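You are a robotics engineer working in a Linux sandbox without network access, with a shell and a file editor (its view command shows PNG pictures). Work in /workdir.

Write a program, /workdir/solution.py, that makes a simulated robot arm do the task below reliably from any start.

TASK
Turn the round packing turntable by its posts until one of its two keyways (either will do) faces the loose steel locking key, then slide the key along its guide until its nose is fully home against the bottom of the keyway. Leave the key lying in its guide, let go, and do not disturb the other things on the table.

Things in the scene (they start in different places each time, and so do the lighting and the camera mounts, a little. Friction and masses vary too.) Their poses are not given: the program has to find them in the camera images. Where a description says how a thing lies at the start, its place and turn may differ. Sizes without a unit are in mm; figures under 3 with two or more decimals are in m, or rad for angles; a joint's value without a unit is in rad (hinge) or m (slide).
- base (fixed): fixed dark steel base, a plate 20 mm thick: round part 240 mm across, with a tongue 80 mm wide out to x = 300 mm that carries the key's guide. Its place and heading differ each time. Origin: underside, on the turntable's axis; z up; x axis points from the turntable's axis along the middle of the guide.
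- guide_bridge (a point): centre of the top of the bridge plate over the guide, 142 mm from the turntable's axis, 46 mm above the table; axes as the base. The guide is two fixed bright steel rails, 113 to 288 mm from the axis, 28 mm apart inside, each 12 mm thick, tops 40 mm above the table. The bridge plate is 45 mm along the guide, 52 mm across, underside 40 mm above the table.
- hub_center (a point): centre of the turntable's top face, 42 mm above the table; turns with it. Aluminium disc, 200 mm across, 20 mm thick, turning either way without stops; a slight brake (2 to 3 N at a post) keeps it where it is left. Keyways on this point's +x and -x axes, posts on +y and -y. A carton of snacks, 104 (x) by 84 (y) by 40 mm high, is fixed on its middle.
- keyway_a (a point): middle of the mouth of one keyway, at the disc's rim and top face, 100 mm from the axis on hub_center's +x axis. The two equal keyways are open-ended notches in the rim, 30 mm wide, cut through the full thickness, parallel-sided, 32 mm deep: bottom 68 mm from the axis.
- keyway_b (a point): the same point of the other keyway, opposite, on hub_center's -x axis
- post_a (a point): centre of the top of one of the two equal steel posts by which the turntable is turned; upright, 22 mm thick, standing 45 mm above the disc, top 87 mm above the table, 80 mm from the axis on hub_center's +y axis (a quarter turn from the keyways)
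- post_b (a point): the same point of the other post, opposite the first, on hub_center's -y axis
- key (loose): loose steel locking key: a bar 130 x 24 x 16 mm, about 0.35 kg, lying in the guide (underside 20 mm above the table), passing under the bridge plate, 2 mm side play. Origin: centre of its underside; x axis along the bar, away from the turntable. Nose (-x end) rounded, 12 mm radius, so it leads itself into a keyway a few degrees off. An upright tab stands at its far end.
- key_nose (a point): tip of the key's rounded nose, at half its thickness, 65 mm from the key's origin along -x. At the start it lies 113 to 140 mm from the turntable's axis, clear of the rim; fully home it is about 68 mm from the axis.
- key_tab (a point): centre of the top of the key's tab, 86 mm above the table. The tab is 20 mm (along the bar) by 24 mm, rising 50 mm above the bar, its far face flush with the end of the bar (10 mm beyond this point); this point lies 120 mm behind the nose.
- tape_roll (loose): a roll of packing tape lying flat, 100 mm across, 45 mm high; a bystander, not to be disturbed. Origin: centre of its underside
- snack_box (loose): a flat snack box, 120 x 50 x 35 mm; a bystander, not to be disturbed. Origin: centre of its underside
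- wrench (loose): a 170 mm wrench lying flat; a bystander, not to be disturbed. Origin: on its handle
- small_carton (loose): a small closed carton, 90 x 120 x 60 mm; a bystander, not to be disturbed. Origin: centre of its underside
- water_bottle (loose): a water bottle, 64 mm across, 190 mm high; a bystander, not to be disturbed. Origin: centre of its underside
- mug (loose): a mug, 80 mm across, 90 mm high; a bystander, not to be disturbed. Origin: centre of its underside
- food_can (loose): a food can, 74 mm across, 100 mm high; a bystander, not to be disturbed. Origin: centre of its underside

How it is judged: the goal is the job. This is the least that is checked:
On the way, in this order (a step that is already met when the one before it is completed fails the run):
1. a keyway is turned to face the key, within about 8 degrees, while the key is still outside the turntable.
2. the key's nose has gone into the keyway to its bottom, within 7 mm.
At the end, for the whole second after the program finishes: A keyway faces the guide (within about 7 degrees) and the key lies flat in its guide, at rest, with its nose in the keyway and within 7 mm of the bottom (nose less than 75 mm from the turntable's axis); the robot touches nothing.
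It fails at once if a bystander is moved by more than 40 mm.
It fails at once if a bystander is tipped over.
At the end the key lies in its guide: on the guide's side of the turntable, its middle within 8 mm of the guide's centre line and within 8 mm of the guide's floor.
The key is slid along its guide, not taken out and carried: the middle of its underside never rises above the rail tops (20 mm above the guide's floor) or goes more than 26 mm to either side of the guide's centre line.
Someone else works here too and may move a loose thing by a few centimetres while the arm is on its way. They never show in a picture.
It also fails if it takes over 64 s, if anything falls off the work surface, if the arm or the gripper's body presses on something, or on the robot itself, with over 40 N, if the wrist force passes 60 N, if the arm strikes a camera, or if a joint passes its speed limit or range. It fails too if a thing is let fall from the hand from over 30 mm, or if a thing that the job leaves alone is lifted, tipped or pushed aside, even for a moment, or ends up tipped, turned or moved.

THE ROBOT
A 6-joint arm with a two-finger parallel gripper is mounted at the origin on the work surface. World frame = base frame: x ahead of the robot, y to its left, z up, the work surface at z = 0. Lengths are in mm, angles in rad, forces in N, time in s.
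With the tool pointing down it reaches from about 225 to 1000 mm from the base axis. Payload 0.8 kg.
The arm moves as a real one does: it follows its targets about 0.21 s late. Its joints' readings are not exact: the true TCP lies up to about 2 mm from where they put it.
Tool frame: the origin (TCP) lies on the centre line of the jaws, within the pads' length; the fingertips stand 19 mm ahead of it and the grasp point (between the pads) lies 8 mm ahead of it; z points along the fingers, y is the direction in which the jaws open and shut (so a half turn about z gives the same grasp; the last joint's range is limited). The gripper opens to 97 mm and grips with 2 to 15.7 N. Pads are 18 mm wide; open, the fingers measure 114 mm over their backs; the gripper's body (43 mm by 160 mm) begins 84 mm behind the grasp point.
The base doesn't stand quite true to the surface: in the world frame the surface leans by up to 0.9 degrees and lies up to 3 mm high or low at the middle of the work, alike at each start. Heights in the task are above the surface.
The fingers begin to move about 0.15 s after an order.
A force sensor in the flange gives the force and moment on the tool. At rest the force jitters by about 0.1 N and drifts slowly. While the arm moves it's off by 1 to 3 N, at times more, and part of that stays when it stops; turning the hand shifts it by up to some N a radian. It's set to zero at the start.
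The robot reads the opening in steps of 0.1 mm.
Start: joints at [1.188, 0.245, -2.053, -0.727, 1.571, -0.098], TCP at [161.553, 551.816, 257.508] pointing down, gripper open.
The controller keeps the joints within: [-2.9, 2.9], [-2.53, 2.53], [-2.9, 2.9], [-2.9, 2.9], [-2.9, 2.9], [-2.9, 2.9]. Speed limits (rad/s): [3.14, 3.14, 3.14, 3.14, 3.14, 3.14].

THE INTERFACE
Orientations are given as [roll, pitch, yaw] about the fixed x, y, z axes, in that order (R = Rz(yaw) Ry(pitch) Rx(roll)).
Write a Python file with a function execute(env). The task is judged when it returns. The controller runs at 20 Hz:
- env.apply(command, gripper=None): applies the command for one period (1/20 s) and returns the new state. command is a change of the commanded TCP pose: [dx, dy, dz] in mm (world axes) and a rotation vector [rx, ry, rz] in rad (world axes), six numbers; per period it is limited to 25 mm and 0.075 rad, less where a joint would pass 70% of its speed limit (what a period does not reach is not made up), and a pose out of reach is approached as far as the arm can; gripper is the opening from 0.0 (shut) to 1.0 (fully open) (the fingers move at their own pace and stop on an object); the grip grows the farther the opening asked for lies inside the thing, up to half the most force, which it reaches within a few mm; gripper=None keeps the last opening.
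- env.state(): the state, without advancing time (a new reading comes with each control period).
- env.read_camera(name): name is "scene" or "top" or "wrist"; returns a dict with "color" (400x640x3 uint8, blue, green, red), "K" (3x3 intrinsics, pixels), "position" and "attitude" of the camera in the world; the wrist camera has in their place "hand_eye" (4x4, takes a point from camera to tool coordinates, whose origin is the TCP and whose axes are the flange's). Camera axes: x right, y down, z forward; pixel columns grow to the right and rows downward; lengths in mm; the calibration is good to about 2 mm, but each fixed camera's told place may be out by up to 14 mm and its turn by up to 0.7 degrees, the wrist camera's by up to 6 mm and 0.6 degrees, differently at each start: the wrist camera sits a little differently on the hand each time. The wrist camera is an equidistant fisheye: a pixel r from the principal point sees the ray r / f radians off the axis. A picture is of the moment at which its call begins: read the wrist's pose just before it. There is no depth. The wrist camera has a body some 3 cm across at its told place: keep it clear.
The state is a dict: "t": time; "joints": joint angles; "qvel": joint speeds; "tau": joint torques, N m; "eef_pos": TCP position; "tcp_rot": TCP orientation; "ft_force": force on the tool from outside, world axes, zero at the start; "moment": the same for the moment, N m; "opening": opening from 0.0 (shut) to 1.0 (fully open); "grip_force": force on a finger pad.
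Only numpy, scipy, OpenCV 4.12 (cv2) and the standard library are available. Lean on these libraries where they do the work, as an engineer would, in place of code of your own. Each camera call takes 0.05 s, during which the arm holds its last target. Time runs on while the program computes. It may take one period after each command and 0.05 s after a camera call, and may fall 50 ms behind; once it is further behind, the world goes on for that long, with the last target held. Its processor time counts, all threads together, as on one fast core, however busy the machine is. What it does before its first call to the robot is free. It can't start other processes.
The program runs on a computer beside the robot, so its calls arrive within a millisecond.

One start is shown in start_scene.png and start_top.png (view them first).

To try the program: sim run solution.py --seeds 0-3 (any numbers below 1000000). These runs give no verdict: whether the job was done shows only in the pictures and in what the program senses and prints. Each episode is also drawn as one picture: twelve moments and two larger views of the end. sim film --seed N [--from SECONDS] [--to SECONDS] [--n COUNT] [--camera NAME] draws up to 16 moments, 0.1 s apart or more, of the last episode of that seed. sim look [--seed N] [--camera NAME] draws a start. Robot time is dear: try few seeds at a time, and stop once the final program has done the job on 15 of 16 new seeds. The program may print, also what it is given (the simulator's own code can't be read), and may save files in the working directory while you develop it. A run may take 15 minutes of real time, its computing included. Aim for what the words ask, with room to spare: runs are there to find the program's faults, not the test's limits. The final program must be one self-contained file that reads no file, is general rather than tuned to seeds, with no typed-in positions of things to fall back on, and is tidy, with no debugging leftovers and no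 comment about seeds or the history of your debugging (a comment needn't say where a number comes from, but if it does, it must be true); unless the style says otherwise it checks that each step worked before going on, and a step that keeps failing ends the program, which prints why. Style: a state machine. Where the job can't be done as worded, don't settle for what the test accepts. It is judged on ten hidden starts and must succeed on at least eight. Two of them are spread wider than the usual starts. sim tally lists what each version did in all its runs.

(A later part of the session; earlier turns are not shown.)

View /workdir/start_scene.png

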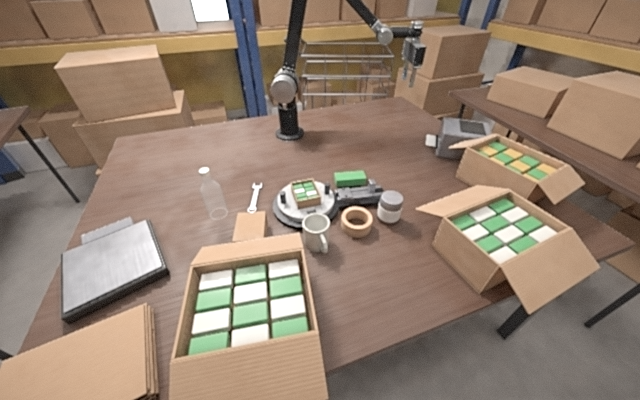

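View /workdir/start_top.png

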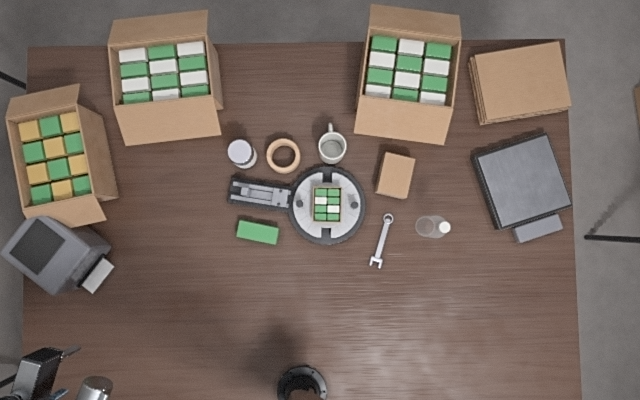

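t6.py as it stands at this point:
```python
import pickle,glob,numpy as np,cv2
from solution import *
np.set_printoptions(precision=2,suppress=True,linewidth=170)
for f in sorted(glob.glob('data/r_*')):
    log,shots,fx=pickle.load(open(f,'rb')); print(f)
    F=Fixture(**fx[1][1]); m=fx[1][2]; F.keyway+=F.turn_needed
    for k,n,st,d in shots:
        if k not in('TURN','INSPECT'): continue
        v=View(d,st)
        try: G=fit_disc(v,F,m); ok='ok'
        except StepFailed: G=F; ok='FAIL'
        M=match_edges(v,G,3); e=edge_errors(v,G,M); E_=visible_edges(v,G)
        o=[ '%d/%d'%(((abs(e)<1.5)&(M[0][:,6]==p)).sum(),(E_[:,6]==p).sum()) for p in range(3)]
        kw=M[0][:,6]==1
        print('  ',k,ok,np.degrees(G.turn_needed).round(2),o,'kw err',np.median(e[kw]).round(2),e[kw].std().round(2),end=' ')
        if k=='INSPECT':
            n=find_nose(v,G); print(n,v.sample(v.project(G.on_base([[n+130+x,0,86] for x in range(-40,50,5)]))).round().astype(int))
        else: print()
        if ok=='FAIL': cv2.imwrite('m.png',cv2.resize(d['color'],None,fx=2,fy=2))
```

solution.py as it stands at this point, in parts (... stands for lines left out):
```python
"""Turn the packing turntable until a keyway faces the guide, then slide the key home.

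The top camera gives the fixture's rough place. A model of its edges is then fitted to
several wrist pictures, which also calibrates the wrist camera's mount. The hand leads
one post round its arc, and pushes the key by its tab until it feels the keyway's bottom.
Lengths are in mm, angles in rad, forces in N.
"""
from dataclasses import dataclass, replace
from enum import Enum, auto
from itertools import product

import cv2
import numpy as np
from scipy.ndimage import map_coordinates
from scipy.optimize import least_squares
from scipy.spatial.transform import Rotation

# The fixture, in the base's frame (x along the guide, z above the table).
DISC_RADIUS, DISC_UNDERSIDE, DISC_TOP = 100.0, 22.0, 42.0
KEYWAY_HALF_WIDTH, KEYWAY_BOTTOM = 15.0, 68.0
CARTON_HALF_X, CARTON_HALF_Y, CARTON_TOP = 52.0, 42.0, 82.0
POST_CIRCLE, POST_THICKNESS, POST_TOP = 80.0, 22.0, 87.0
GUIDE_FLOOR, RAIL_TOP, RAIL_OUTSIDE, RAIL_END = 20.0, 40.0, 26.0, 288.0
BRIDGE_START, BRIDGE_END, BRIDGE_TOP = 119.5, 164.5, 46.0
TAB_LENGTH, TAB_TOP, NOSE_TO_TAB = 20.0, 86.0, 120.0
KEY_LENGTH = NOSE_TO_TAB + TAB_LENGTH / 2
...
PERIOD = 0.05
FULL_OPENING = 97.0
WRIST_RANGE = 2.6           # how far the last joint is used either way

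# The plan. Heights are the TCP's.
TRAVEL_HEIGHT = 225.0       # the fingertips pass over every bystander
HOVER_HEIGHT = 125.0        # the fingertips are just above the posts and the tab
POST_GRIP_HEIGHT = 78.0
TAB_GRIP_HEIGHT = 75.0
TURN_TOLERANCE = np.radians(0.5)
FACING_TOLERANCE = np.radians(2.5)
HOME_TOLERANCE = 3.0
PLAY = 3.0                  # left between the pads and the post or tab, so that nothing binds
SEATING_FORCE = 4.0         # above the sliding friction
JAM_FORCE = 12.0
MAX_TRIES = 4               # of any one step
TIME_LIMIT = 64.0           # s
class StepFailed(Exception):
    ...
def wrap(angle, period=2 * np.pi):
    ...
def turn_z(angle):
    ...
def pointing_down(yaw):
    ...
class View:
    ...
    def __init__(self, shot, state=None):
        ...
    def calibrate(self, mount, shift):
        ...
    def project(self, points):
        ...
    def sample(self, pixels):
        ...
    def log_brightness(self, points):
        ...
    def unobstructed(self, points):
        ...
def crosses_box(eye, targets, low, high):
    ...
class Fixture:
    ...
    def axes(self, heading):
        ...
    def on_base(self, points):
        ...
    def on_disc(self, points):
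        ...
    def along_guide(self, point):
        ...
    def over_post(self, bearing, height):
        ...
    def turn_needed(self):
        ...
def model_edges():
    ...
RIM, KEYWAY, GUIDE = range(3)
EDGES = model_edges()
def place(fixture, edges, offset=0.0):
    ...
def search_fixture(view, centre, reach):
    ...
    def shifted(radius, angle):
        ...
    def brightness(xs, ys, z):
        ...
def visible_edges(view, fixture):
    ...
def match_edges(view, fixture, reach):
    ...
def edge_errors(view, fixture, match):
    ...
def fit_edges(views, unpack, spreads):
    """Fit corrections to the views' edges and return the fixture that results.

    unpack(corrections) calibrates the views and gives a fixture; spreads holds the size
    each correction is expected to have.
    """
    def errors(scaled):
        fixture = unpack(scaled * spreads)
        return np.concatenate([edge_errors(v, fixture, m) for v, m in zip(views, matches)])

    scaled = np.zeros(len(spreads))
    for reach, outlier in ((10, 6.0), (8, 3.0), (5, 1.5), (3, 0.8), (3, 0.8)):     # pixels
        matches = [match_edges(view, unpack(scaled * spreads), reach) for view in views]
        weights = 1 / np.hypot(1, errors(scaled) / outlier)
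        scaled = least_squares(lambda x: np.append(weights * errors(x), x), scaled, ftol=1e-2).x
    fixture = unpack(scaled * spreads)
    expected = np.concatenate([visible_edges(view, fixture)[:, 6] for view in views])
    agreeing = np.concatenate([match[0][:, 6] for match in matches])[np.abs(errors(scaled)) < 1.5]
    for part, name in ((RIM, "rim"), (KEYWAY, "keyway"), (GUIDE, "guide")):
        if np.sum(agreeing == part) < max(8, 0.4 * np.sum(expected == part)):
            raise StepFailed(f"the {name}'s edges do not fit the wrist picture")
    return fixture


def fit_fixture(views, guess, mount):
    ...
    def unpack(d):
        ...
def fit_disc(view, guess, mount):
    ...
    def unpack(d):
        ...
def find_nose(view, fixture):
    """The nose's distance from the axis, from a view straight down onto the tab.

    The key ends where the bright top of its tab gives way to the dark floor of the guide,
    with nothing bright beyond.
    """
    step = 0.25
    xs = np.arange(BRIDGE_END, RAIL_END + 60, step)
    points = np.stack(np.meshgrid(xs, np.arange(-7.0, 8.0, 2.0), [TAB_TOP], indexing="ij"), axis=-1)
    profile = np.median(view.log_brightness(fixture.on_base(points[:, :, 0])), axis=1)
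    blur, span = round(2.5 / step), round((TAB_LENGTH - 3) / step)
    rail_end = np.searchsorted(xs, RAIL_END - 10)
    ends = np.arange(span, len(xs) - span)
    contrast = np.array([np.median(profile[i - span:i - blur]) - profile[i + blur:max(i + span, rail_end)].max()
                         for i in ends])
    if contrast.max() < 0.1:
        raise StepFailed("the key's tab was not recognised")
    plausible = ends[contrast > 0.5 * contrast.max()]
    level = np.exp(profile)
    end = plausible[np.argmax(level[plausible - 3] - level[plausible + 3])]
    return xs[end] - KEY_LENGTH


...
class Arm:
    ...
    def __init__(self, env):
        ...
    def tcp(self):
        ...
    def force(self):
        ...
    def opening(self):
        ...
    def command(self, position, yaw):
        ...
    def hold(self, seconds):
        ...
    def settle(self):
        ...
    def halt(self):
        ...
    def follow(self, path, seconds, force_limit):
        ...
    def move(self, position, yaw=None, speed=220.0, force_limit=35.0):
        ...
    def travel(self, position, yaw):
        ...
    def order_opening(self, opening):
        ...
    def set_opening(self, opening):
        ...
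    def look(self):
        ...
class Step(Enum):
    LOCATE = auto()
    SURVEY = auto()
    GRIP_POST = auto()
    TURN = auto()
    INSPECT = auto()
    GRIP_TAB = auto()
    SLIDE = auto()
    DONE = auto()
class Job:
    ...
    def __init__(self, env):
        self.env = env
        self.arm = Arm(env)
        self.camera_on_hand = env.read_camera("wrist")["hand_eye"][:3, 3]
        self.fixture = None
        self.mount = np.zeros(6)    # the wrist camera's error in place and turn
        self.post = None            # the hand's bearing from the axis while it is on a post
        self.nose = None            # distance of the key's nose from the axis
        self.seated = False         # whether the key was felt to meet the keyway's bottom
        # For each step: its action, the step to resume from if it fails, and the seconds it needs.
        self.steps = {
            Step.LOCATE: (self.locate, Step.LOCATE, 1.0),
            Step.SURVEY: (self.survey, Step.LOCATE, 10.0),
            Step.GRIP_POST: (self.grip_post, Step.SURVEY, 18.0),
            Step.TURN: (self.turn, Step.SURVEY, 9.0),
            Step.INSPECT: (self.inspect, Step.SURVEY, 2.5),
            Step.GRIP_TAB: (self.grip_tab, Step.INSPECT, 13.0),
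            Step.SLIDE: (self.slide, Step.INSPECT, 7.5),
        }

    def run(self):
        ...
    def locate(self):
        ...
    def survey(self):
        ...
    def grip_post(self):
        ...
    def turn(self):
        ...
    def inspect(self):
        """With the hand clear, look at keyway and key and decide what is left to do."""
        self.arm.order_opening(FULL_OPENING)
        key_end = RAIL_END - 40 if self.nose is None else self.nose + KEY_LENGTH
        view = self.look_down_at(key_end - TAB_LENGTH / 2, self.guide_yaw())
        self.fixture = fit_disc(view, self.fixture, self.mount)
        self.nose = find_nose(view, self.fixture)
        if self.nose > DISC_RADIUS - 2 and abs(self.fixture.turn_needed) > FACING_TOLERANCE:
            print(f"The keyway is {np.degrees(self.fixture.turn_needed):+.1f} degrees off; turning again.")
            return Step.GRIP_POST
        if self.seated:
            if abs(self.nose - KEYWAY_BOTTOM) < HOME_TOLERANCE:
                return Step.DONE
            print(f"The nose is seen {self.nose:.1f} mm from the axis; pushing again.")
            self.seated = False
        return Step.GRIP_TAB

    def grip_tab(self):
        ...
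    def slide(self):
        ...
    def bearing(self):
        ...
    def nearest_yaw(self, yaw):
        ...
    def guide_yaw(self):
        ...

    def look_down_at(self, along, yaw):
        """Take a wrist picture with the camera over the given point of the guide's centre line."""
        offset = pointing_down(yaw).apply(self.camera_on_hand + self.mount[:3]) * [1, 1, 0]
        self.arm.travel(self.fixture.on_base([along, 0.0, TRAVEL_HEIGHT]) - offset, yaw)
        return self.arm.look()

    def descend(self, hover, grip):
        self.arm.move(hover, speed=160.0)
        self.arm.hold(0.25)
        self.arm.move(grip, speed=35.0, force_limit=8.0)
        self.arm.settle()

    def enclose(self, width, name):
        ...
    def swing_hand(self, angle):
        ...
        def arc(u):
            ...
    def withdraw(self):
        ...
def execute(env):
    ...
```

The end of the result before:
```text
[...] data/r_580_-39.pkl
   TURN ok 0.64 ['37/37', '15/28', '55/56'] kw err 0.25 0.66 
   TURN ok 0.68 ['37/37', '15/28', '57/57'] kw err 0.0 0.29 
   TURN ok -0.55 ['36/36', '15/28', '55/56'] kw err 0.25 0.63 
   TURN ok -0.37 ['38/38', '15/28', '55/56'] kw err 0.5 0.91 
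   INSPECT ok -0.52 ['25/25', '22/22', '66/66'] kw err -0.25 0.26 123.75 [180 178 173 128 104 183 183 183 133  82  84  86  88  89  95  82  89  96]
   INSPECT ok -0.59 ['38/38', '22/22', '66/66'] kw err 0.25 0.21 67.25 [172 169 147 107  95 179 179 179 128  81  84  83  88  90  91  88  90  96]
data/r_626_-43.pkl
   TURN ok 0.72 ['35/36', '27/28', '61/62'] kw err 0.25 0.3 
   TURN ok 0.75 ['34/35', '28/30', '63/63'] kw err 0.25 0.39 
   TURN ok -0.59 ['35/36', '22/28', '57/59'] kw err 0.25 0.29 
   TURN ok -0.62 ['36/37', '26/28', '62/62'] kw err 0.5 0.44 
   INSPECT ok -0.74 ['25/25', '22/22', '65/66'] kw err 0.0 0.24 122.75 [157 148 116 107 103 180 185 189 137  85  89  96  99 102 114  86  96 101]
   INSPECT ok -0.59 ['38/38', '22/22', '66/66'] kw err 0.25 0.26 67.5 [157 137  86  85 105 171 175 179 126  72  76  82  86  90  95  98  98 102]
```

```bash
cd /workdir; python3 - <<'E'
s=open('solution.py').read()
def rep(a,b):
    global s
    assert s.count(a)==1,a
    s=s.replace(a,b)
rep("TURN_TOLERANCE = np.radians(0.5)","TURN_TOLERANCE = np.radians(0.9)")
rep("import map_coordinates","import grey_opening, map_coordinates")
rep('''    agreeing = np.concatenate([match[0][:, 6] for match in matches])[np.abs(errors(scaled)) < 1.5]
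''','''    found = np.concatenate([match[0][:, 6] for match in matches])
    mm_per_pixel = np.concatenate([
        np.linalg.norm(place(fixture, match[0]) - view.position, axis=1) / view.intrinsics[0, 0]
        for view, match in zip(views, matches)])
    agreeing = found[np.abs(errors(scaled)) * mm_per_pixel < 1.5]
''')
rep("(3, 0.8), (3, 0.8))","(4, 1.0), (3.5, 1.0))")
rep('''    blur, span =''','''    profile = grey_opening(profile, size=round(8 / step) + 1)      # removes thin glints
    blur, span =''')
rep('''        view = self.look_down_at(key_end - TAB_LENGTH / 2, self.guide_yaw())
        self.fixture = fit_disc(view, self.fixture, self.mount)
        self.nose = find_nose(view, self.fixture)
''','''        try:
            self.measure_key(key_end - 10.0)
        except StepFailed as reason:
            print(f"Looking from another angle: {reason}.")
            self.measure_key(key_end - 50.0)
''')
rep('''    def descend(self''','''    def measure_key(self, along):
        view = self.look_down_at(along, self.guide_yaw())
        self.fixture = fit_disc(view, self.fixture, self.mount)
        self.nose = find_nose(view, self.fixture)

    def descend(self''')
rep("Step.SURVEY, 2.5)","Step.SURVEY, 3.5)")
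open('solution.py','w').write(s)
E
python3 t6.py | cut -c1-90
cat > inj1.py <<'E'
STOP=70
_g=Job.grip_tab; _n=[0]
def g(self):
    _n[0]+=1
    if _n[0]==1: self.nose+=52; print('inject: finger onto tab')
    elif _n[0]==2: self.nose-=30; print('inject: key 30 mm off')
    return _g(self)
Job.grip_tab=g
E
cat > inj2.py <<'E'
STOP=70
_t=Job.turn; _i=Job.inspect; _n=[0,0]
def t(self):
    _n[0]+=1
    if _n[0]>1: return _t(self)
    a=self.fixture.turn_needed; a-=np.sign(a)*np.radians(14); self.swing_hand(a); self.fixture.keyway+=a; self.withdraw(); return Step.INSPECT
def i(self):
    _n[1]+=1; r=_i(self)
    return Step.GRIP_TAB if _n[1]==1 else r
Job.turn=t; Job.inspect=i
E
cat solution.py dbg_tail.py inj1.py > dbg.py; sim run dbg.py --seeds 8; cat solution.py dbg_tail.py inj2.py > dbg.py; sim run dbg.py --seeds 6
```

```text
data/r_508_-142.pkl
   TURN ok 0.96 ['36/36', '22/28', '58/59'] kw err 0.88 0.56 
   TURN ok -0.07 ['36/36', '19/28', '59/59'] kw err 1.0 0.69 
   INSPECT ok -0.86 ['26/26', '22/22', '66/66'] kw err 0.0 0.29 122.0 [187 184 177 172 161
   INSPECT ok -0.63 ['40/40', '20/22', '66/66'] kw err 0.25 0.27 67.0 [188 184 124 153 150
data/r_529_-145.pkl
   TURN ok 0.88 ['36/36', '19/26', '56/56'] kw err 0.25 0.93 
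   TURN ok -0.79 ['36/36', '18/26', '56/56'] kw err 0.12 0.94 
   TURN ok -0.83 ['39/39', '14/28', '57/57'] kw err 0.12 1.0 
   TURN ok 0.71 ['38/38', '23/26', '58/58'] kw err 0.62 0.81 
   INSPECT ok 1.08 ['25/25', '22/22', '66/66'] kw err 0.0 0.32 129.75 [180 173 165 152 136
   INSPECT ok 0.82 ['37/37', '21/22', '66/66'] kw err 0.5 0.27 67.75 [182 180 129 146 143 
data/r_531_-12.pkl
   TURN ok 0.97 ['39/39', '11/28', '58/62'] kw err 1.75 0.73 
   TURN ok 0.23 ['39/39', '10/28', '60/62'] kw err 1.37 1.01 
   INSPECT ok 0.16 ['26/26', '22/22', '65/66'] kw err 0.0 0.26 132.0 [125 122 117 108 114 
   INSPECT ok 0.06 ['40/40', '22/22', '65/66'] kw err 0.25 0.27 68.0 [126 115  78  86 132 
data/r_571_67.pkl
   TURN ok 0.16 ['38/38', '14/28', '56/57'] kw err -0.12 1.15 
   INSPECT ok 0.3 ['26/26', '22/22', '66/66'] kw err -0.5 0.25 136.25 [196 193 188 175 154
   INSPECT ok 0.5 ['40/40', '22/22', '66/66'] kw err 0.25 0.27 67.75 [188 185 150 165 157 
data/r_580_-39.pkl
   TURN ok 0.74 ['37/37', '15/28', '56/56'] kw err 0.5 0.77 
   TURN ok 0.71 ['37/37', '15/28', '57/57'] kw err 0.0 0.65 
   TURN ok -0.5 ['36/36', '15/28', '56/56'] kw err 0.38 0.84 
   TURN ok -0.35 ['38/38', '15/28', '55/56'] kw err 0.75 0.9 
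   INSPECT ok -0.52 ['25/25', '22/22', '66/66'] kw err -0.25 0.26 123.75 [180 178 173 129 
   INSPECT ok -0.59 ['38/38', '22/22', '66/66'] kw err 0.25 0.21 67.25 [172 169 147 107  9
data/r_626_-43.pkl
   TURN ok 0.7 ['33/36', '27/28', '62/62'] kw err 0.25 0.31 
   TURN ok 0.71 ['34/35', '28/30', '63/63'] kw err 0.25 0.41 
   TURN ok -0.61 ['35/36', '22/28', '58/59'] kw err 0.25 0.27 
   TURN ok -0.67 ['36/37', '26/28', '62/62'] kw err 0.5 0.43 
   INSPECT ok -0.75 ['25/25', '22/22', '65/66'] kw err 0.0 0.24 122.75 [157 148 116 107 10
   INSPECT ok -0.59 ['38/38', '22/22', '66/66'] kw err 0.25 0.25 67.5 [157 137  87  84 105
seed 8: ran (37.67 s, 0.07 s of it while the program computed)
  peaks (forces smoothed over 0.04 s; joint_speed as a share of its limit): {'wrist_N': 34.56, 'joint_speed': 0.49}
  printed:
    LOCATE t=0.1 need 46.00 nose None open 97.0 grip 0.0
    SURVEY t=8.1 need 44.82 nose None open 97.0 grip 0.0 [550.68  55.61   0.26] [-1.05 -0.12] 100.0 [1.99 3.2  0.51] [ 0.23 -0.01 -0.17]
    GRIP_POST t=13.2 need 44.82 nose None open 24.9 grip 0.0
    TURN t=18.3 need -0.38 nose None open 42.0 grip 0.0
    INSPECT t=20.1 need -1.30 nose 123.0 open 97.0 grip 0.0
    inject: finger onto tab
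    GRIP_TAB failed: the hand met unexpected resistance.
    INSPECT t=25.4 need -1.33 nose 122.2 open 97.0 grip 0.0
    inject: key 30 mm off
    GRIP_TAB t=30.5 need -1.33 nose 92.2 open 23.3 grip 0.0
    SLIDE t=35.1 need -1.33 nose 67.9 open 42.0 grip 0.0
    INSPECT t=36.3 need -1.02 nose 67.2 open 97.0 grip 0.0
    Done: keyway -1.0 degrees from the guide, nose 67.2 mm from the axis.
seed 8 drawn, picture: /workdir/pics/film_17_8.png
1 run
seed 6: ran (53.1 s)
  peaks (forces smoothed over 0.04 s; joint_speed as a share of its limit): {'wrist_N': 14.59, 'joint_speed': 0.48}
  printed:
    LOCATE t=0.1 need 30.00 nose None open 97.0 grip 0.0
    SURVEY t=8.8 need 30.41 nose None open 97.0 grip 0.0 [ 529.05 -145.1     1.92] [-0.47  0.19] 87.3 [-0.01  0.12  3.77] [-0.01  0.17 -0.03]
    GRIP_POST t=14.1 need 30.41 nose None open 24.9 grip 0.0
    TURN t=17.1 need 14.00 nose None open 42.0 grip 0.0
    The keyway is +15.5 degrees off; turning again.
    INSPECT t=18.8 need 15.46 nose 129.8 open 97.0 grip 0.0
    GRIP_TAB t=23.9 need 15.46 nose 129.8 open 23.2 grip 0.0
    SLIDE failed: the key stuck with its nose 100 mm from the axis.
    The keyway is +15.4 degrees off; turning again.
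    INSPECT t=29.8 need 15.42 nose 113.0 open 97.0 grip 0.0
    GRIP_POST t=35.1 need 15.42 nose 113.0 open 24.9 grip 0.0
    TURN t=38.5 need 0.29 nose 113.0 open 42.0 grip 0.0
    INSPECT t=40.2 need 0.15 nose 112.8 open 97.0 grip 0.0
    GRIP_TAB t=45.2 need 0.15 nose 112.8 open 23.2 grip 0.0
    SLIDE t=50.6 need 0.15 nose 68.3 open 42.0 grip 0.0
    INSPECT t=51.8 need 0.40 nose 67.8 open 97.0 grip 0.0
    Done: keyway +0.4 degrees from the guide, nose 67.8 mm from the axis.
seed 6 drawn, picture: /workdir/pics/film_18_6.png
1 run
```

```bash
cd /workdir; sed -i 's/speed=35.0, force_limit=8.0/speed=24.0, force_limit=7.0/; s/Step.INSPECT, 13.0)/Step.INSPECT, 14.0)/; s/pushes the key by its tab until/pushes the key by its tab until/' solution.py; python3 -m pyflakes solution.py 2>/dev/null; awk 'length>120' solution.py; cat solution.py
```

```text
"""Turn the packing turntable until a keyway faces the guide, then slide the key home.

The top camera gives the fixture's rough place. A model of its edges is then fitted to
several wrist pictures, which also calibrates the wrist camera's mount. The hand leads
one post round its arc, and pushes the key by its tab until it feels the keyway's bottom.
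Lengths are in mm, angles in rad, forces in N.
"""
from dataclasses import dataclass, replace
from enum import Enum, auto
from itertools import product

import cv2
import numpy as np
from scipy.ndimage import grey_opening, map_coordinates
from scipy.optimize import least_squares
from scipy.spatial.transform import Rotation

# The fixture, in the base's frame (x along the guide, z above the table).
DISC_RADIUS, DISC_UNDERSIDE, DISC_TOP = 100.0, 22.0, 42.0
KEYWAY_HALF_WIDTH, KEYWAY_BOTTOM = 15.0, 68.0
CARTON_HALF_X, CARTON_HALF_Y, CARTON_TOP = 52.0, 42.0, 82.0
POST_CIRCLE, POST_THICKNESS, POST_TOP = 80.0, 22.0, 87.0
GUIDE_FLOOR, RAIL_TOP, RAIL_OUTSIDE, RAIL_END = 20.0, 40.0, 26.0, 288.0
BRIDGE_START, BRIDGE_END, BRIDGE_TOP = 119.5, 164.5, 46.0
TAB_LENGTH, TAB_TOP, NOSE_TO_TAB = 20.0, 86.0, 120.0
KEY_LENGTH = NOSE_TO_TAB + TAB_LENGTH / 2

# The robot.
PERIOD = 0.05
FULL_OPENING = 97.0
WRIST_RANGE = 2.6           # how far the last joint is used either way

# The plan. Heights are the TCP's.
TRAVEL_HEIGHT = 225.0       # the fingertips pass over every bystander
HOVER_HEIGHT = 125.0        # the fingertips are just above the posts and the tab
POST_GRIP_HEIGHT = 78.0
TAB_GRIP_HEIGHT = 75.0
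TURN_TOLERANCE = np.radians(0.9)
FACING_TOLERANCE = np.radians(2.5)
HOME_TOLERANCE = 3.0
PLAY = 3.0                  # left between the pads and the post or tab, so that nothing binds
SEATING_FORCE = 4.0         # above the sliding friction
JAM_FORCE = 12.0
MAX_TRIES = 4               # of any one step
TIME_LIMIT = 64.0           # s


class StepFailed(Exception):
    """A step's check did not pass."""


def wrap(angle, period=2 * np.pi):
    return (angle + period / 2) % period - period / 2


def turn_z(angle):
    c, s = np.cos(angle), np.sin(angle)
    return np.array([[c, -s, 0.0], [s, c, 0.0], [0.0, 0.0, 1.0]])


def pointing_down(yaw):
    return Rotation.from_euler("xyz", [np.pi, 0.0, yaw])


# --------------------------------------------------------------------------- cameras

class View:
    """A picture with its camera's told pose. Bare metal is bright in `grey`, wood is dark."""

    def __init__(self, shot, state=None):
        self.grey = cv2.GaussianBlur(shot["color"].min(axis=2).astype(np.float32), (0, 0), 0.7)
        self.intrinsics = shot["K"]
        self.on_wrist = state is not None
        if self.on_wrist:
            self.tcp = np.array(state["eef_pos"])
            self.tool = Rotation.from_euler("xyz", state["tcp_rot"]).as_matrix()
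            self.opening = state["opening"] * FULL_OPENING
            self.hand_eye = shot["hand_eye"]
            self.calibrate(np.zeros(6), np.zeros(3))
        else:
            self.position = shot["position"]
            self.axes = Rotation.from_euler("xyz", shot["attitude"]).as_matrix()

    def calibrate(self, mount, shift):
        """Correct the pose for the mount's error (place, turn) and this view's own shift."""
        self.position = self.tcp + shift + self.tool @ (self.hand_eye[:3, 3] + mount[:3])
        self.axes = self.tool @ cv2.Rodrigues(mount[3:])[0] @ self.hand_eye[:3, :3]

    def project(self, points):
        ray = (points - self.position) @ self.axes
        if self.on_wrist:
            off_axis = np.hypot(ray[..., 0], ray[..., 1]) + 1e-9
            scale = np.arctan2(off_axis, ray[..., 2]) / off_axis
        else:
            scale = 1.0 / ray[..., 2]
        return ray[..., :2] * scale[..., None] * np.diag(self.intrinsics)[:2] + self.intrinsics[:2, 2]

    def sample(self, pixels):
        return map_coordinates(self.grey, [pixels[..., 1], pixels[..., 0]], order=1, mode="nearest")

    def log_brightness(self, points):
        return np.log(self.sample(self.project(points)) + 10.0)

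    def unobstructed(self, points):
        """Which world points lie inside the picture and are not behind the hand."""
        pixels = self.project(points)
        seen = np.all((pixels > 8) & (pixels < np.array(self.grey.shape[::-1]) - 8), axis=1)
        eye, targets = (self.position - self.tcp) @ self.tool, (points - self.tcp) @ self.tool
        gap = self.opening / 2
        for low, high in (([-14, gap - 6, -80], [14, gap + 18, 24]),
                          ([-14, -gap - 18, -80], [14, -gap + 6, 24]),
                          ([-35, -100, -120], [35, 100, -60])):
            seen &= ~crosses_box(eye, targets, low, high)
        return seen


def crosses_box(eye, targets, low, high):
    """Which lines of sight from eye to targets pass through an axis-aligned box."""
    sight = targets - eye + 1e-9
    a, b = (np.array(low) - eye) / sight, (np.array(high) - eye) / sight
    enter, leave = np.minimum(a, b).max(axis=1), np.maximum(a, b).min(axis=1)
    return (enter < leave) & (enter < 1.0) & (leave > 0.0)


# --------------------------------------------------------------------------- the model

@dataclass
class Fixture:
    """Where the base stands and how the disc is turned, in the world."""
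    origin: np.ndarray
    lean: np.ndarray        # the table's slope, as turns about x and y
    heading: float          # of the guide
    keyway: float           # heading of either keyway

    def axes(self, heading):
        return cv2.Rodrigues(np.append(self.lean, 0.0))[0] @ turn_z(heading)

    def on_base(self, points):
        return self.origin + np.asarray(points, float) @ self.axes(self.heading).T

    def on_disc(self, points):
        return self.origin + np.asarray(points, float) @ self.axes(self.keyway).T

    def along_guide(self, point):
        return (point - self.origin) @ self.axes(self.heading)[:, 0]

    def over_post(self, bearing, height):
        return self.origin + self.axes(bearing) @ [POST_CIRCLE, 0.0, height]

    @property
    def turn_needed(self):
        return wrap(self.heading - self.keyway, np.pi)


def model_edges():
    """Points on the level edges where bright metal borders the dark base, one row each.

    Columns: the point (3), the outward normal of the wall it bounds (3), and its part.
    """
    rows = []
    for side in (1, -1):
        for angle in np.radians(np.arange(16, 165, 4.0)):
            c, s = side * np.cos(angle), side * np.sin(angle)
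            rows.append([DISC_RADIUS * c, DISC_RADIUS * s, DISC_TOP, c, s, 0, RIM])
        for x, end, z in product(np.arange(74, 95, 2.0), (1, -1), (DISC_UNDERSIDE, DISC_TOP)):
            rows.append([end * x, side * KEYWAY_HALF_WIDTH, z, 0, -side, 0, KEYWAY])
        for x in np.arange(BRIDGE_START + 4, BRIDGE_END - 3, 6.0):
            rows.append([x, side * RAIL_OUTSIDE, BRIDGE_TOP, 0, side, 0, GUIDE])
        for x in np.arange(BRIDGE_END + 8, RAIL_END - 3, 5.0):
            rows.append([x, side * RAIL_OUTSIDE, RAIL_TOP, 0, side, 0, GUIDE])
        for y in (17.5, 20.0, 22.5):
            rows.append([RAIL_END, side * y, RAIL_TOP, 1, 0, 0, GUIDE])
    return np.array(rows, float)


RIM, KEYWAY, GUIDE = range(3)
EDGES = model_edges()


def place(fixture, edges, offset=0.0):
    """World positions of model edge points, moved by offset in their own part's frame."""
    local = edges[:, :3] + offset
    return np.where(edges[:, 6:] == GUIDE, fixture.on_base(local), fixture.on_disc(local))


# --------------------------------------------------------------------------- perception

def search_fixture(view, centre, reach):
    """Exhaustive search for the disc within reach of centre, then for guide and keyways."""
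    step, margin = 3.0, 37
    span = np.arange(-reach - margin * step, reach + margin * step + 1, step)
    x, y = np.meshgrid(centre[0] + span, centre[1] + span, indexing="ij")
    plan = view.log_brightness(np.stack([x, y, np.full_like(x, DISC_TOP)], axis=-1))

    def shifted(radius, angle):
        i, j = (margin + round(radius * f(angle) / step) for f in (np.cos, np.sin))
        size = len(span) - 2 * margin
        return plan[i:i + size, j:j + size]

    rim = sum(np.clip(shifted(DISC_RADIUS - 5, a) - shifted(DISC_RADIUS + 6, a), -0.5, 0.5)
              for a in np.arange(48) * np.pi / 24) / 48
    i, j = np.add(np.unravel_index(rim.argmax(), rim.shape), margin)
    origin = np.array([x[i, j], y[i, j], 0.0])

    headings = np.radians(np.arange(-180.0, 180.0))
    turns = np.array([turn_z(a).T for a in headings])

    def brightness(xs, ys, z):
        points = np.array([[px, py, z] for px in xs for py in ys], float)
        return view.log_brightness(origin + points @ turns).mean(axis=1)

    xs = range(125, 285, 8)
    rails = np.minimum(*(brightness(xs, [20 * side], RAIL_TOP) - brightness(xs, [35 * side], GUIDE_FLOOR)
                         for side in (1, -1)))
    xs = (-92, -85, -78, 78, 85, 92)
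    notches = brightness(xs, (-22, 22), DISC_TOP) - brightness(xs, (-8, 0, 8), DISC_TOP)
    if min(rim.max(), rails.max(), notches.max()) < 0.15:
        raise StepFailed("the turntable, its guide and its keyways were not all recognised")
    return Fixture(origin, np.zeros(2), headings[rails.argmax()], headings[notches.argmax()])


def visible_edges(view, fixture):
    """The model edges that this view shows as outlines: a hidden wall's top, a visible wall's foot."""
    points = place(fixture, EDGES)
    normals = place(fixture, EDGES, EDGES[:, 3:6]) - points
    sight = view.position - points
    wall_in_view = np.sum(normals * sight, axis=1) / np.linalg.norm(sight, axis=1)
    is_foot = EDGES[:, 2] == DISC_UNDERSIDE
    seen = view.unobstructed(points) & ((wall_in_view > 0.02) == is_foot)

    disc_axes = fixture.axes(fixture.keyway)
    eye, targets = (view.position - fixture.origin) @ disc_axes, (points - fixture.origin) @ disc_axes
    half = POST_THICKNESS / 2 + 3
    for y in (POST_CIRCLE, -POST_CIRCLE):
        seen &= ~crosses_box(eye, targets, [-half, y - half, DISC_TOP], [half, y + half, POST_TOP + 2])
    corner = np.array([CARTON_HALF_X + 3, CARTON_HALF_Y + 3, CARTON_TOP + 1])
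    seen &= ~crosses_box(eye, targets, corner * [-1, -1, 0], corner)
    return EDGES[seen]


def match_edges(view, fixture, reach):
    """Look for each visible edge within reach pixels of where the model puts it.

    Returns the edges found, their pixels, and their normals in the picture.
    """
    edges = visible_edges(view, fixture)
    pixels = view.project(place(fixture, edges))
    tangents = view.project(place(fixture, edges, np.cross([0, 0, 1], edges[:, 3:6]))) - pixels
    normals = np.stack([-tangents[:, 1], tangents[:, 0]], axis=1)
    normals /= np.linalg.norm(normals, axis=1, keepdims=True)
    offsets = np.arange(-reach, reach + 0.1, 0.25)
    profiles = view.sample(pixels[:, None] + offsets[:, None] * normals[:, None])
    slopes = profiles[:, :-4] - profiles[:, 4:]
    best = slopes.argmax(axis=1)
    found = (slopes.max(axis=1) > 6) & (best > 0) & (best < slopes.shape[1] - 1)
    return edges[found], (pixels + offsets[best + 2, None] * normals)[found], normals[found]


def edge_errors(view, fixture, match):
    edges, pixels, normals = match
    return np.sum((view.project(place(fixture, edges)) - pixels) * normals, axis=1)


def fit_edges(views, unpack, spreads):
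    """Fit corrections to the views' edges and return the fixture that results.

    unpack(corrections) calibrates the views and gives a fixture; spreads holds the size
    each correction is expected to have.
    """
    def errors(scaled):
        fixture = unpack(scaled * spreads)
        return np.concatenate([edge_errors(v, fixture, m) for v, m in zip(views, matches)])

    scaled = np.zeros(len(spreads))
    for reach, outlier in ((10, 6.0), (8, 3.0), (5, 1.5), (4, 1.0), (3.5, 1.0)):     # pixels
        matches = [match_edges(view, unpack(scaled * spreads), reach) for view in views]
        weights = 1 / np.hypot(1, errors(scaled) / outlier)
        scaled = least_squares(lambda x: np.append(weights * errors(x), x), scaled, ftol=1e-2).x
    fixture = unpack(scaled * spreads)
    expected = np.concatenate([visible_edges(view, fixture)[:, 6] for view in views])
    found = np.concatenate([match[0][:, 6] for match in matches])
    mm_per_pixel = np.concatenate([
        np.linalg.norm(place(fixture, match[0]) - view.position, axis=1) / view.intrinsics[0, 0]
        for view, match in zip(views, matches)])
    agreeing = found[np.abs(errors(scaled)) * mm_per_pixel < 1.5]
    for part, name in ((RIM, "rim"), (KEYWAY, "keyway"), (GUIDE, "guide")):
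        if np.sum(agreeing == part) < max(8, 0.4 * np.sum(expected == part)):
            raise StepFailed(f"the {name}'s edges do not fit the wrist picture")
    return fixture


def fit_fixture(views, guess, mount):
    """Fit the fixture's pose and the wrist camera's mount error to views of one scene."""
    fitted_mount = np.zeros(6)

    def unpack(d):
        fitted_mount[:] = mount + d[7:13]
        for view, shift in zip(views, d[13:].reshape(-1, 3)):
            view.calibrate(fitted_mount, shift)
        return Fixture(guess.origin + d[:3], guess.lean + d[3:5], guess.heading + d[5], guess.keyway + d[6])

    spreads = np.array([15, 15, 2.5, 0.01, 0.01, 0.1, 0.1] + [3.5] * 3 + [0.006] * 3 + [0.5] * 3 * len(views))
    return fit_edges(views, unpack, spreads), fitted_mount


def fit_disc(view, guess, mount):
    """Refit only the disc's turn, letting the view shift by the arm's own error."""
    def unpack(d):
        view.calibrate(mount, d[1:])
        return replace(guess, keyway=guess.keyway + d[0])

    return fit_edges([view], unpack, np.array([0.1, 1.5, 1.5, 1.5]))


def find_nose(view, fixture):
    """The nose's distance from the axis, from a view straight down onto the tab.

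    The key ends where the bright top of its tab gives way to the dark floor of the guide,
    with nothing bright beyond.
    """
    step = 0.25
    xs = np.arange(BRIDGE_END, RAIL_END + 60, step)
    points = np.stack(np.meshgrid(xs, np.arange(-7.0, 8.0, 2.0), [TAB_TOP], indexing="ij"), axis=-1)
    profile = np.median(view.log_brightness(fixture.on_base(points[:, :, 0])), axis=1)
    profile = grey_opening(profile, size=round(8 / step) + 1)      # removes thin glints
    blur, span = round(2.5 / step), round((TAB_LENGTH - 3) / step)
    rail_end = np.searchsorted(xs, RAIL_END - 10)
    ends = np.arange(span, len(xs) - span)
    contrast = np.array([np.median(profile[i - span:i - blur]) - profile[i + blur:max(i + span, rail_end)].max()
                         for i in ends])
    if contrast.max() < 0.1:
        raise StepFailed("the key's tab was not recognised")
    plausible = ends[contrast > 0.5 * contrast.max()]
    level = np.exp(profile)
    end = plausible[np.argmax(level[plausible - 3] - level[plausible + 3])]
    return xs[end] - KEY_LENGTH


# --------------------------------------------------------------------------- motion

class Arm:
    """Moves the downward-pointing hand along smooth paths, keeping track of its target."""

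    def __init__(self, env):
        self.env = env
        self.state = env.state()
        self.position = np.array(self.state["eef_pos"])
        self.attitude = Rotation.from_euler("xyz", self.state["tcp_rot"])
        self.yaw = self.state["tcp_rot"][2]

    @property
    def tcp(self):
        return np.array(self.state["eef_pos"])

    @property
    def force(self):
        return np.array(self.state["ft_force"])

    @property
    def opening(self):
        return self.state["opening"] * FULL_OPENING

    def command(self, position, yaw):
        attitude = pointing_down(yaw)
        turn = (attitude * self.attitude.inv()).as_rotvec()
        self.state = self.env.apply(np.append(position - self.position, turn))
        self.position, self.attitude, self.yaw = np.array(position), attitude, yaw

    def hold(self, seconds):
        """Keep the target for a while; returns the mean force."""
        forces = []
        for _ in range(round(seconds / PERIOD)):
            self.command(self.position, self.yaw)
            forces.append(self.force)
        return np.mean(forces, axis=0)

    def settle(self):
        for _ in range(24):
            self.hold(PERIOD)
            if np.abs(self.state["qvel"]).max() < 0.006:
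                break

    def halt(self):
        """Take the target back to where the hand is, cancelling the motion still to come."""
        self.command(self.position + np.clip(self.tcp - self.position, -14, 14), self.yaw)

    def follow(self, path, seconds, force_limit):
        """Run along path(0..1) -> (position, yaw); a force change over the limit is a failure."""
        at_start = self.force
        steps = max(int(np.ceil(seconds / PERIOD)), 4)
        for k in range(1, steps + 1):
            self.command(*path((1 - np.cos(np.pi * k / steps)) / 2))
            if np.linalg.norm(self.force - at_start) > force_limit:
                self.halt()
                raise StepFailed("the hand met unexpected resistance")

    def move(self, position, yaw=None, speed=220.0, force_limit=35.0):
        """Move in a straight line at the given mean speed."""
        start, start_yaw = self.position, self.yaw
        shift, turn = position - start, 0.0 if yaw is None else yaw - start_yaw
        seconds = max(np.linalg.norm(shift) / speed, abs(turn) / 0.85)
        self.follow(lambda u: (start + u * shift, start_yaw + u * turn), seconds, force_limit)

    def travel(self, position, yaw):
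        """Rise clear of everything, move over to position, and come to rest there."""
        if self.position[2] < TRAVEL_HEIGHT - 15:
            self.move(np.append(self.position[:2], TRAVEL_HEIGHT))
        self.move(position, yaw)
        self.settle()
        if np.linalg.norm(self.tcp - position) > 6.0:
            self.position = self.tcp
            self.attitude = Rotation.from_euler("xyz", self.state["tcp_rot"])
            raise StepFailed("the hand did not reach its target")

    def order_opening(self, opening):
        self.state = self.env.apply(np.zeros(6), opening / FULL_OPENING)

    def set_opening(self, opening):
        """Move the fingers and wait until they stop."""
        self.order_opening(opening)
        self.hold(0.25)
        for _ in range(40):
            before = self.opening
            self.hold(0.1)
            if abs(self.opening - before) < 0.25:
                break

    def look(self):
        self.state = self.env.state()
        return View(self.env.read_camera("wrist"), self.state)


# --------------------------------------------------------------------------- the job

class Step(Enum):
    LOCATE = auto()
    SURVEY = auto()
    GRIP_POST = auto()
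    TURN = auto()
    INSPECT = auto()
    GRIP_TAB = auto()
    SLIDE = auto()
    DONE = auto()


class Job:
    """The state machine: each step checks its own result and returns the next step."""

    def __init__(self, env):
        self.env = env
        self.arm = Arm(env)
        self.camera_on_hand = env.read_camera("wrist")["hand_eye"][:3, 3]
        self.fixture = None
        self.mount = np.zeros(6)    # the wrist camera's error in place and turn
        self.post = None            # the hand's bearing from the axis while it is on a post
        self.nose = None            # distance of the key's nose from the axis
        self.seated = False         # whether the key was felt to meet the keyway's bottom
        # For each step: its action, the step to resume from if it fails, and the seconds it needs.
        self.steps = {
            Step.LOCATE: (self.locate, Step.LOCATE, 1.0),
            Step.SURVEY: (self.survey, Step.LOCATE, 10.0),
            Step.GRIP_POST: (self.grip_post, Step.SURVEY, 18.0),
            Step.TURN: (self.turn, Step.SURVEY, 9.0),
            Step.INSPECT: (self.inspect, Step.SURVEY, 3.5),
            Step.GRIP_TAB: (self.grip_tab, Step.INSPECT, 14.0),
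            Step.SLIDE: (self.slide, Step.INSPECT, 7.5),
        }

    def run(self):
        step, tries = Step.LOCATE, dict.fromkeys(Step, 0)
        while step is not Step.DONE:
            action, fallback, seconds = self.steps[step]
            tries[step] += 1
            if tries[step] > MAX_TRIES or self.arm.state["t"] + seconds > TIME_LIMIT:
                print(f"Giving up: no {'tries' if tries[step] > MAX_TRIES else 'time'} left for {step.name}.")
                self.withdraw()
                return
            try:
                step = action()
            except StepFailed as reason:
                print(f"{step.name} failed: {reason}.")
                self.withdraw()
                step = fallback
        print(f"Done: keyway {np.degrees(self.fixture.turn_needed):+.1f} degrees from the guide, "
              f"nose {self.nose:.1f} mm from the axis.")

    # ---- steps

    def locate(self):
        """Find the fixture roughly, anywhere in front of the robot, with the top camera."""
        self.fixture = search_fixture(View(self.env.read_camera("top")), centre=(500.0, 0.0), reach=540.0)
        return Step.SURVEY

    def survey(self):
        """Measure the fixture and the camera's mount from three hand headings."""
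        self.arm.order_opening(FULL_OPENING)
        views = []
        for along, swing in ((50.0, 1.3), (120.0, 0.0), (50.0, -1.3)):
            yaw = np.clip(self.guide_yaw() + swing, self.bearing() - WRIST_RANGE, self.bearing() + WRIST_RANGE)
            views.append(self.look_down_at(along, yaw))
        guess = search_fixture(views[1], self.fixture.origin, reach=51.0)
        self.fixture, self.mount = fit_fixture(views, guess, np.zeros(6))
        return Step.GRIP_POST if abs(self.fixture.turn_needed) > FACING_TOLERANCE else Step.INSPECT

    def grip_post(self):
        """Take a post between the pads, jaws along its arc and the camera over the disc."""
        arm, fixture = self.arm, self.fixture
        midway = fixture.keyway + fixture.turn_needed / 2
        yaw = self.nearest_yaw(midway + np.pi / 2) - fixture.turn_needed / 2
        self.post = yaw + np.pi
        arm.order_opening(POST_THICKNESS + 45)
        arm.travel(fixture.over_post(self.post, TRAVEL_HEIGHT), yaw)
        self.descend(fixture.over_post(self.post, HOVER_HEIGHT), fixture.over_post(self.post, POST_GRIP_HEIGHT))
        self.enclose(POST_THICKNESS, "post")
        return Step.TURN

    def turn(self):
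        """Lead the post round until the wrist camera sees a keyway in line with the guide."""
        side = 0.0      # against which pad the post lies
        for _ in range(4):
            angle = self.fixture.turn_needed
            self.swing_hand(angle + (np.sign(angle) - side) * PLAY / 2 / POST_CIRCLE)
            side = np.sign(angle)
            self.fixture.keyway += angle
            self.fixture = fit_disc(self.arm.look(), self.fixture, self.mount)
            if abs(self.fixture.turn_needed) < TURN_TOLERANCE:
                break
        if abs(self.fixture.turn_needed) > FACING_TOLERANCE:
            raise StepFailed("the turntable does not follow the hand")
        self.withdraw()
        return Step.INSPECT

    def inspect(self):
        """With the hand clear, look at keyway and key and decide what is left to do."""
        self.arm.order_opening(FULL_OPENING)
        key_end = RAIL_END - 40 if self.nose is None else self.nose + KEY_LENGTH
        try:
            self.measure_key(key_end - 10.0)
        except StepFailed as reason:
            print(f"Looking from another angle: {reason}.")
            self.measure_key(key_end - 50.0)
        if self.nose > DISC_RADIUS - 2 and abs(self.fixture.turn_needed) > FACING_TOLERANCE:
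            print(f"The keyway is {np.degrees(self.fixture.turn_needed):+.1f} degrees off; turning again.")
            return Step.GRIP_POST
        if self.seated:
            if abs(self.nose - KEYWAY_BOTTOM) < HOME_TOLERANCE:
                return Step.DONE
            print(f"The nose is seen {self.nose:.1f} mm from the axis; pushing again.")
            self.seated = False
        return Step.GRIP_TAB

    def grip_tab(self):
        """Take the tab between the pads, jaws along the guide."""
        arm = self.arm
        tab = self.nose + NOSE_TO_TAB
        arm.travel(self.fixture.on_base([tab, 0.0, TRAVEL_HEIGHT]), self.guide_yaw())
        self.descend(self.fixture.on_base([tab, 0.0, HOVER_HEIGHT]), self.fixture.on_base([tab, 0.0, TAB_GRIP_HEIGHT]))
        self.enclose(TAB_LENGTH, "tab")
        return Step.SLIDE

    def slide(self):
        """Push the key with the rear pad, slowly at the end, until it meets the keyway's bottom."""
        arm, fixture = self.arm, self.fixture
        outwards = fixture.axes(fixture.heading)[:, 0]
        at_rest = arm.hold(0.2)
        target = fixture.along_guide(arm.position)
        loads = []
        while True:
            to_go = target + arm.opening / 2 - KEY_LENGTH - KEYWAY_BOTTOM
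            target -= np.interp(to_go, [4.0, 14.0], [5.0, 22.0]) * PERIOD
            arm.command(fixture.on_base([target, 0.0, TAB_GRIP_HEIGHT]), arm.yaw)
            self.nose = fixture.along_guide(arm.tcp) + arm.opening / 2 - KEY_LENGTH
            loads.append((arm.force - at_rest) @ outwards)
            load, sliding = np.mean(loads[-2:]), np.median(loads[-40:])
            near_home = self.nose < KEYWAY_BOTTOM + 4
            seated = near_home and load > sliding + SEATING_FORCE
            if seated or load > JAM_FORCE or to_go < -8:
                break
        arm.halt()
        if not near_home:
            jammed_at = self.nose
            self.nose = max(self.nose, DISC_RADIUS + 15)
            arm.move(fixture.on_base([self.nose + NOSE_TO_TAB, 0.0, TAB_GRIP_HEIGHT]), speed=30.0)
            arm.settle()
            raise StepFailed(f"the key stuck with its nose {jammed_at:.0f} mm from the axis")
        if load < sliding + SEATING_FORCE / 2:
            raise StepFailed("the keyway's bottom was not felt")
        self.seated = True
        self.withdraw()
        return Step.INSPECT

    # ---- shared actions

    def bearing(self):
        """The hand's yaw over the fixture when the last joint is in the middle of its range."""
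        return np.arctan2(self.fixture.origin[1], self.fixture.origin[0])

    def nearest_yaw(self, yaw):
        """Of yaw and its half turn, the one that turns the last joint less."""
        return self.bearing() + wrap(yaw - self.bearing(), np.pi)

    def guide_yaw(self):
        """The yaw at which the jaws open along the guide."""
        return self.nearest_yaw(self.fixture.heading + np.pi / 2)

    def look_down_at(self, along, yaw):
        """Take a wrist picture with the camera over the given point of the guide's centre line."""
        offset = pointing_down(yaw).apply(self.camera_on_hand + self.mount[:3]) * [1, 1, 0]
        self.arm.travel(self.fixture.on_base([along, 0.0, TRAVEL_HEIGHT]) - offset, yaw)
        return self.arm.look()

    def measure_key(self, along):
        view = self.look_down_at(along, self.guide_yaw())
        self.fixture = fit_disc(view, self.fixture, self.mount)
        self.nose = find_nose(view, self.fixture)

    def descend(self, hover, grip):
        self.arm.move(hover, speed=160.0)
        self.arm.hold(0.25)
        self.arm.move(grip, speed=24.0, force_limit=7.0)
        self.arm.settle()

    def enclose(self, width, name):
        """Close on a thing to feel that it is there, then ease off to leave it some play."""
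        self.arm.set_opening(width - 2.0)
        if abs(self.arm.opening - width) > 3.0 or self.arm.state["grip_force"] < 0.5:
            raise StepFailed(f"the {name} is not between the pads")
        self.arm.set_opening(self.arm.opening + PLAY)

    def swing_hand(self, angle):
        """Carry the hand round the posts' circle, turning it as it goes."""
        start, start_yaw = self.post, self.arm.yaw

        def arc(u):
            return self.fixture.over_post(start + u * angle, POST_GRIP_HEIGHT), start_yaw + u * angle

        self.arm.follow(arc, 0.3 + abs(angle) / 0.45, force_limit=30.0)
        self.arm.settle()
        self.post += angle

    def withdraw(self):
        """Let go of whatever is between the fingers and rise straight up."""
        arm = self.arm
        if arm.position[2] < TRAVEL_HEIGHT - 15:
            arm.set_opening(max(arm.opening, POST_THICKNESS + 20))
            arm.move(np.append(arm.position[:2], TRAVEL_HEIGHT), speed=160.0, force_limit=np.inf)


def execute(env):
    Job(env).run()
```

```bash
cd /workdir; python3 - <<'E'
s=open('solution.py').read()
def rep(a,b):
    global s
    assert s.count(a)==1,a
    s=s.replace(a,b)
rep("def fit_fixture(views, guess, mount):","def fit_fixture(views, guess):")
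rep("    fitted_mount = np.zeros(6)\n","    mount = np.zeros(6)\n")
rep("fitted_mount[:] = mount + d[7:13]","mount[:] = d[7:13]")
s=s.replace("fitted_mount","mount")
rep("fit_fixture(views, guess, np.zeros(6))","fit_fixture(views, guess)")
rep("    spreads = np.array([15,","    # Origin, lean, heading and keyway; the mount's place and turn; each view's shift.\n    spreads = np.array([15,")
rep("        gap = self.opening / 2\n","        gap = self.opening / 2\n        # Boxes round the two fingers and the gripper's body, in the tool frame.\n")
rep("        self.fixture = None\n","        self.parked = self.arm.position, self.arm.yaw       # out of the top camera's way\n        self.fixture = None\n")
rep('''with the top camera."""
''','''with the top camera."""
        if self.fixture is not None:
            self.arm.travel(*self.parked)
''')
rep("Step.LOCATE, 1.0)","Step.LOCATE, 5.0)")
open('solution.py','w').write(s)
E
sim run solution.py --seeds 100-107 | grep -v drawn; ls pics | tail -12
```

```text
seed 100: ran (33.85 s)
  peaks (forces smoothed over 0.04 s; joint_speed as a share of its limit): {'wrist_N': 5.48, 'joint_speed': 0.5}
  printed:
    Done: keyway +0.6 degrees from the guide, nose 66.8 mm from the axis.
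seed 101: ran (37.73 s, 0.07 s of it while the program computed)
  peaks (forces smoothed over 0.04 s; joint_speed as a share of its limit): {'wrist_N': 5.74, 'joint_speed': 0.48}
  printed:
    Done: keyway +0.5 degrees from the guide, nose 66.0 mm from the axis.
seed 102: ran (34.52 s, 0.07 s of it while the program computed)
  peaks (forces smoothed over 0.04 s; joint_speed as a share of its limit): {'wrist_N': 5.57, 'joint_speed': 0.49}
  printed:
    Done: keyway +0.6 degrees from the guide, nose 67.2 mm from the axis.
seed 103: ran (34.12 s, 0.07 s of it while the program computed)
  peaks (forces smoothed over 0.04 s; joint_speed as a share of its limit): {'wrist_N': 7.91, 'joint_speed': 0.47}
  printed:
    Done: keyway +0.4 degrees from the guide, nose 68.0 mm from the axis.
seed 104: ran (37.38 s, 0.08 s of it while the program computed)
  peaks (forces smoothed over 0.04 s; joint_speed as a share of its limit): {'wrist_N': 5.61, 'joint_speed': 0.5}
  printed:
    Done: keyway +0.2 degrees from the guide, nose 67.0 mm from the axis.
seed 105: ran (36.78 s, 0.07 s of it while the program computed)
  peaks (forces smoothed over 0.04 s; joint_speed as a share of its limit): {'wrist_N': 5.22, 'joint_speed': 0.49}
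  printed:
    Done: keyway +0.5 degrees from the guide, nose 66.8 mm from the axis.
seed 106: ran (51.86 s, 0.06 s of it while the program computed)
  peaks (forces smoothed over 0.04 s; joint_speed as a share of its limit): {'wrist_N': 6.13, 'joint_speed': 0.48}
  printed:
    The nose is seen 146.8 mm from the axis; pushing again.
    GRIP_TAB failed: the tab is not between the pads.
    The nose is seen 147.0 mm from the axis; pushing again.
    Giving up: no time left for GRIP_TAB.
seed 107: ran (37.67 s, 0.07 s of it while the program computed)
  peaks (forces smoothed over 0.04 s; joint_speed as a share of its limit): {'wrist_N': 5.94, 'joint_speed': 0.48}
  printed:
    Done: keyway -0.1 degrees from the guide, nose 67.8 mm from the axis.
8 run
film_5_1.png
film_5_2.png
film_7_0.png
film_7_1.png
film_8_0.png
look_1.png
look_2.png
look_3.png
look_4.png
look_5.png
look_6.png
look_7.png
```

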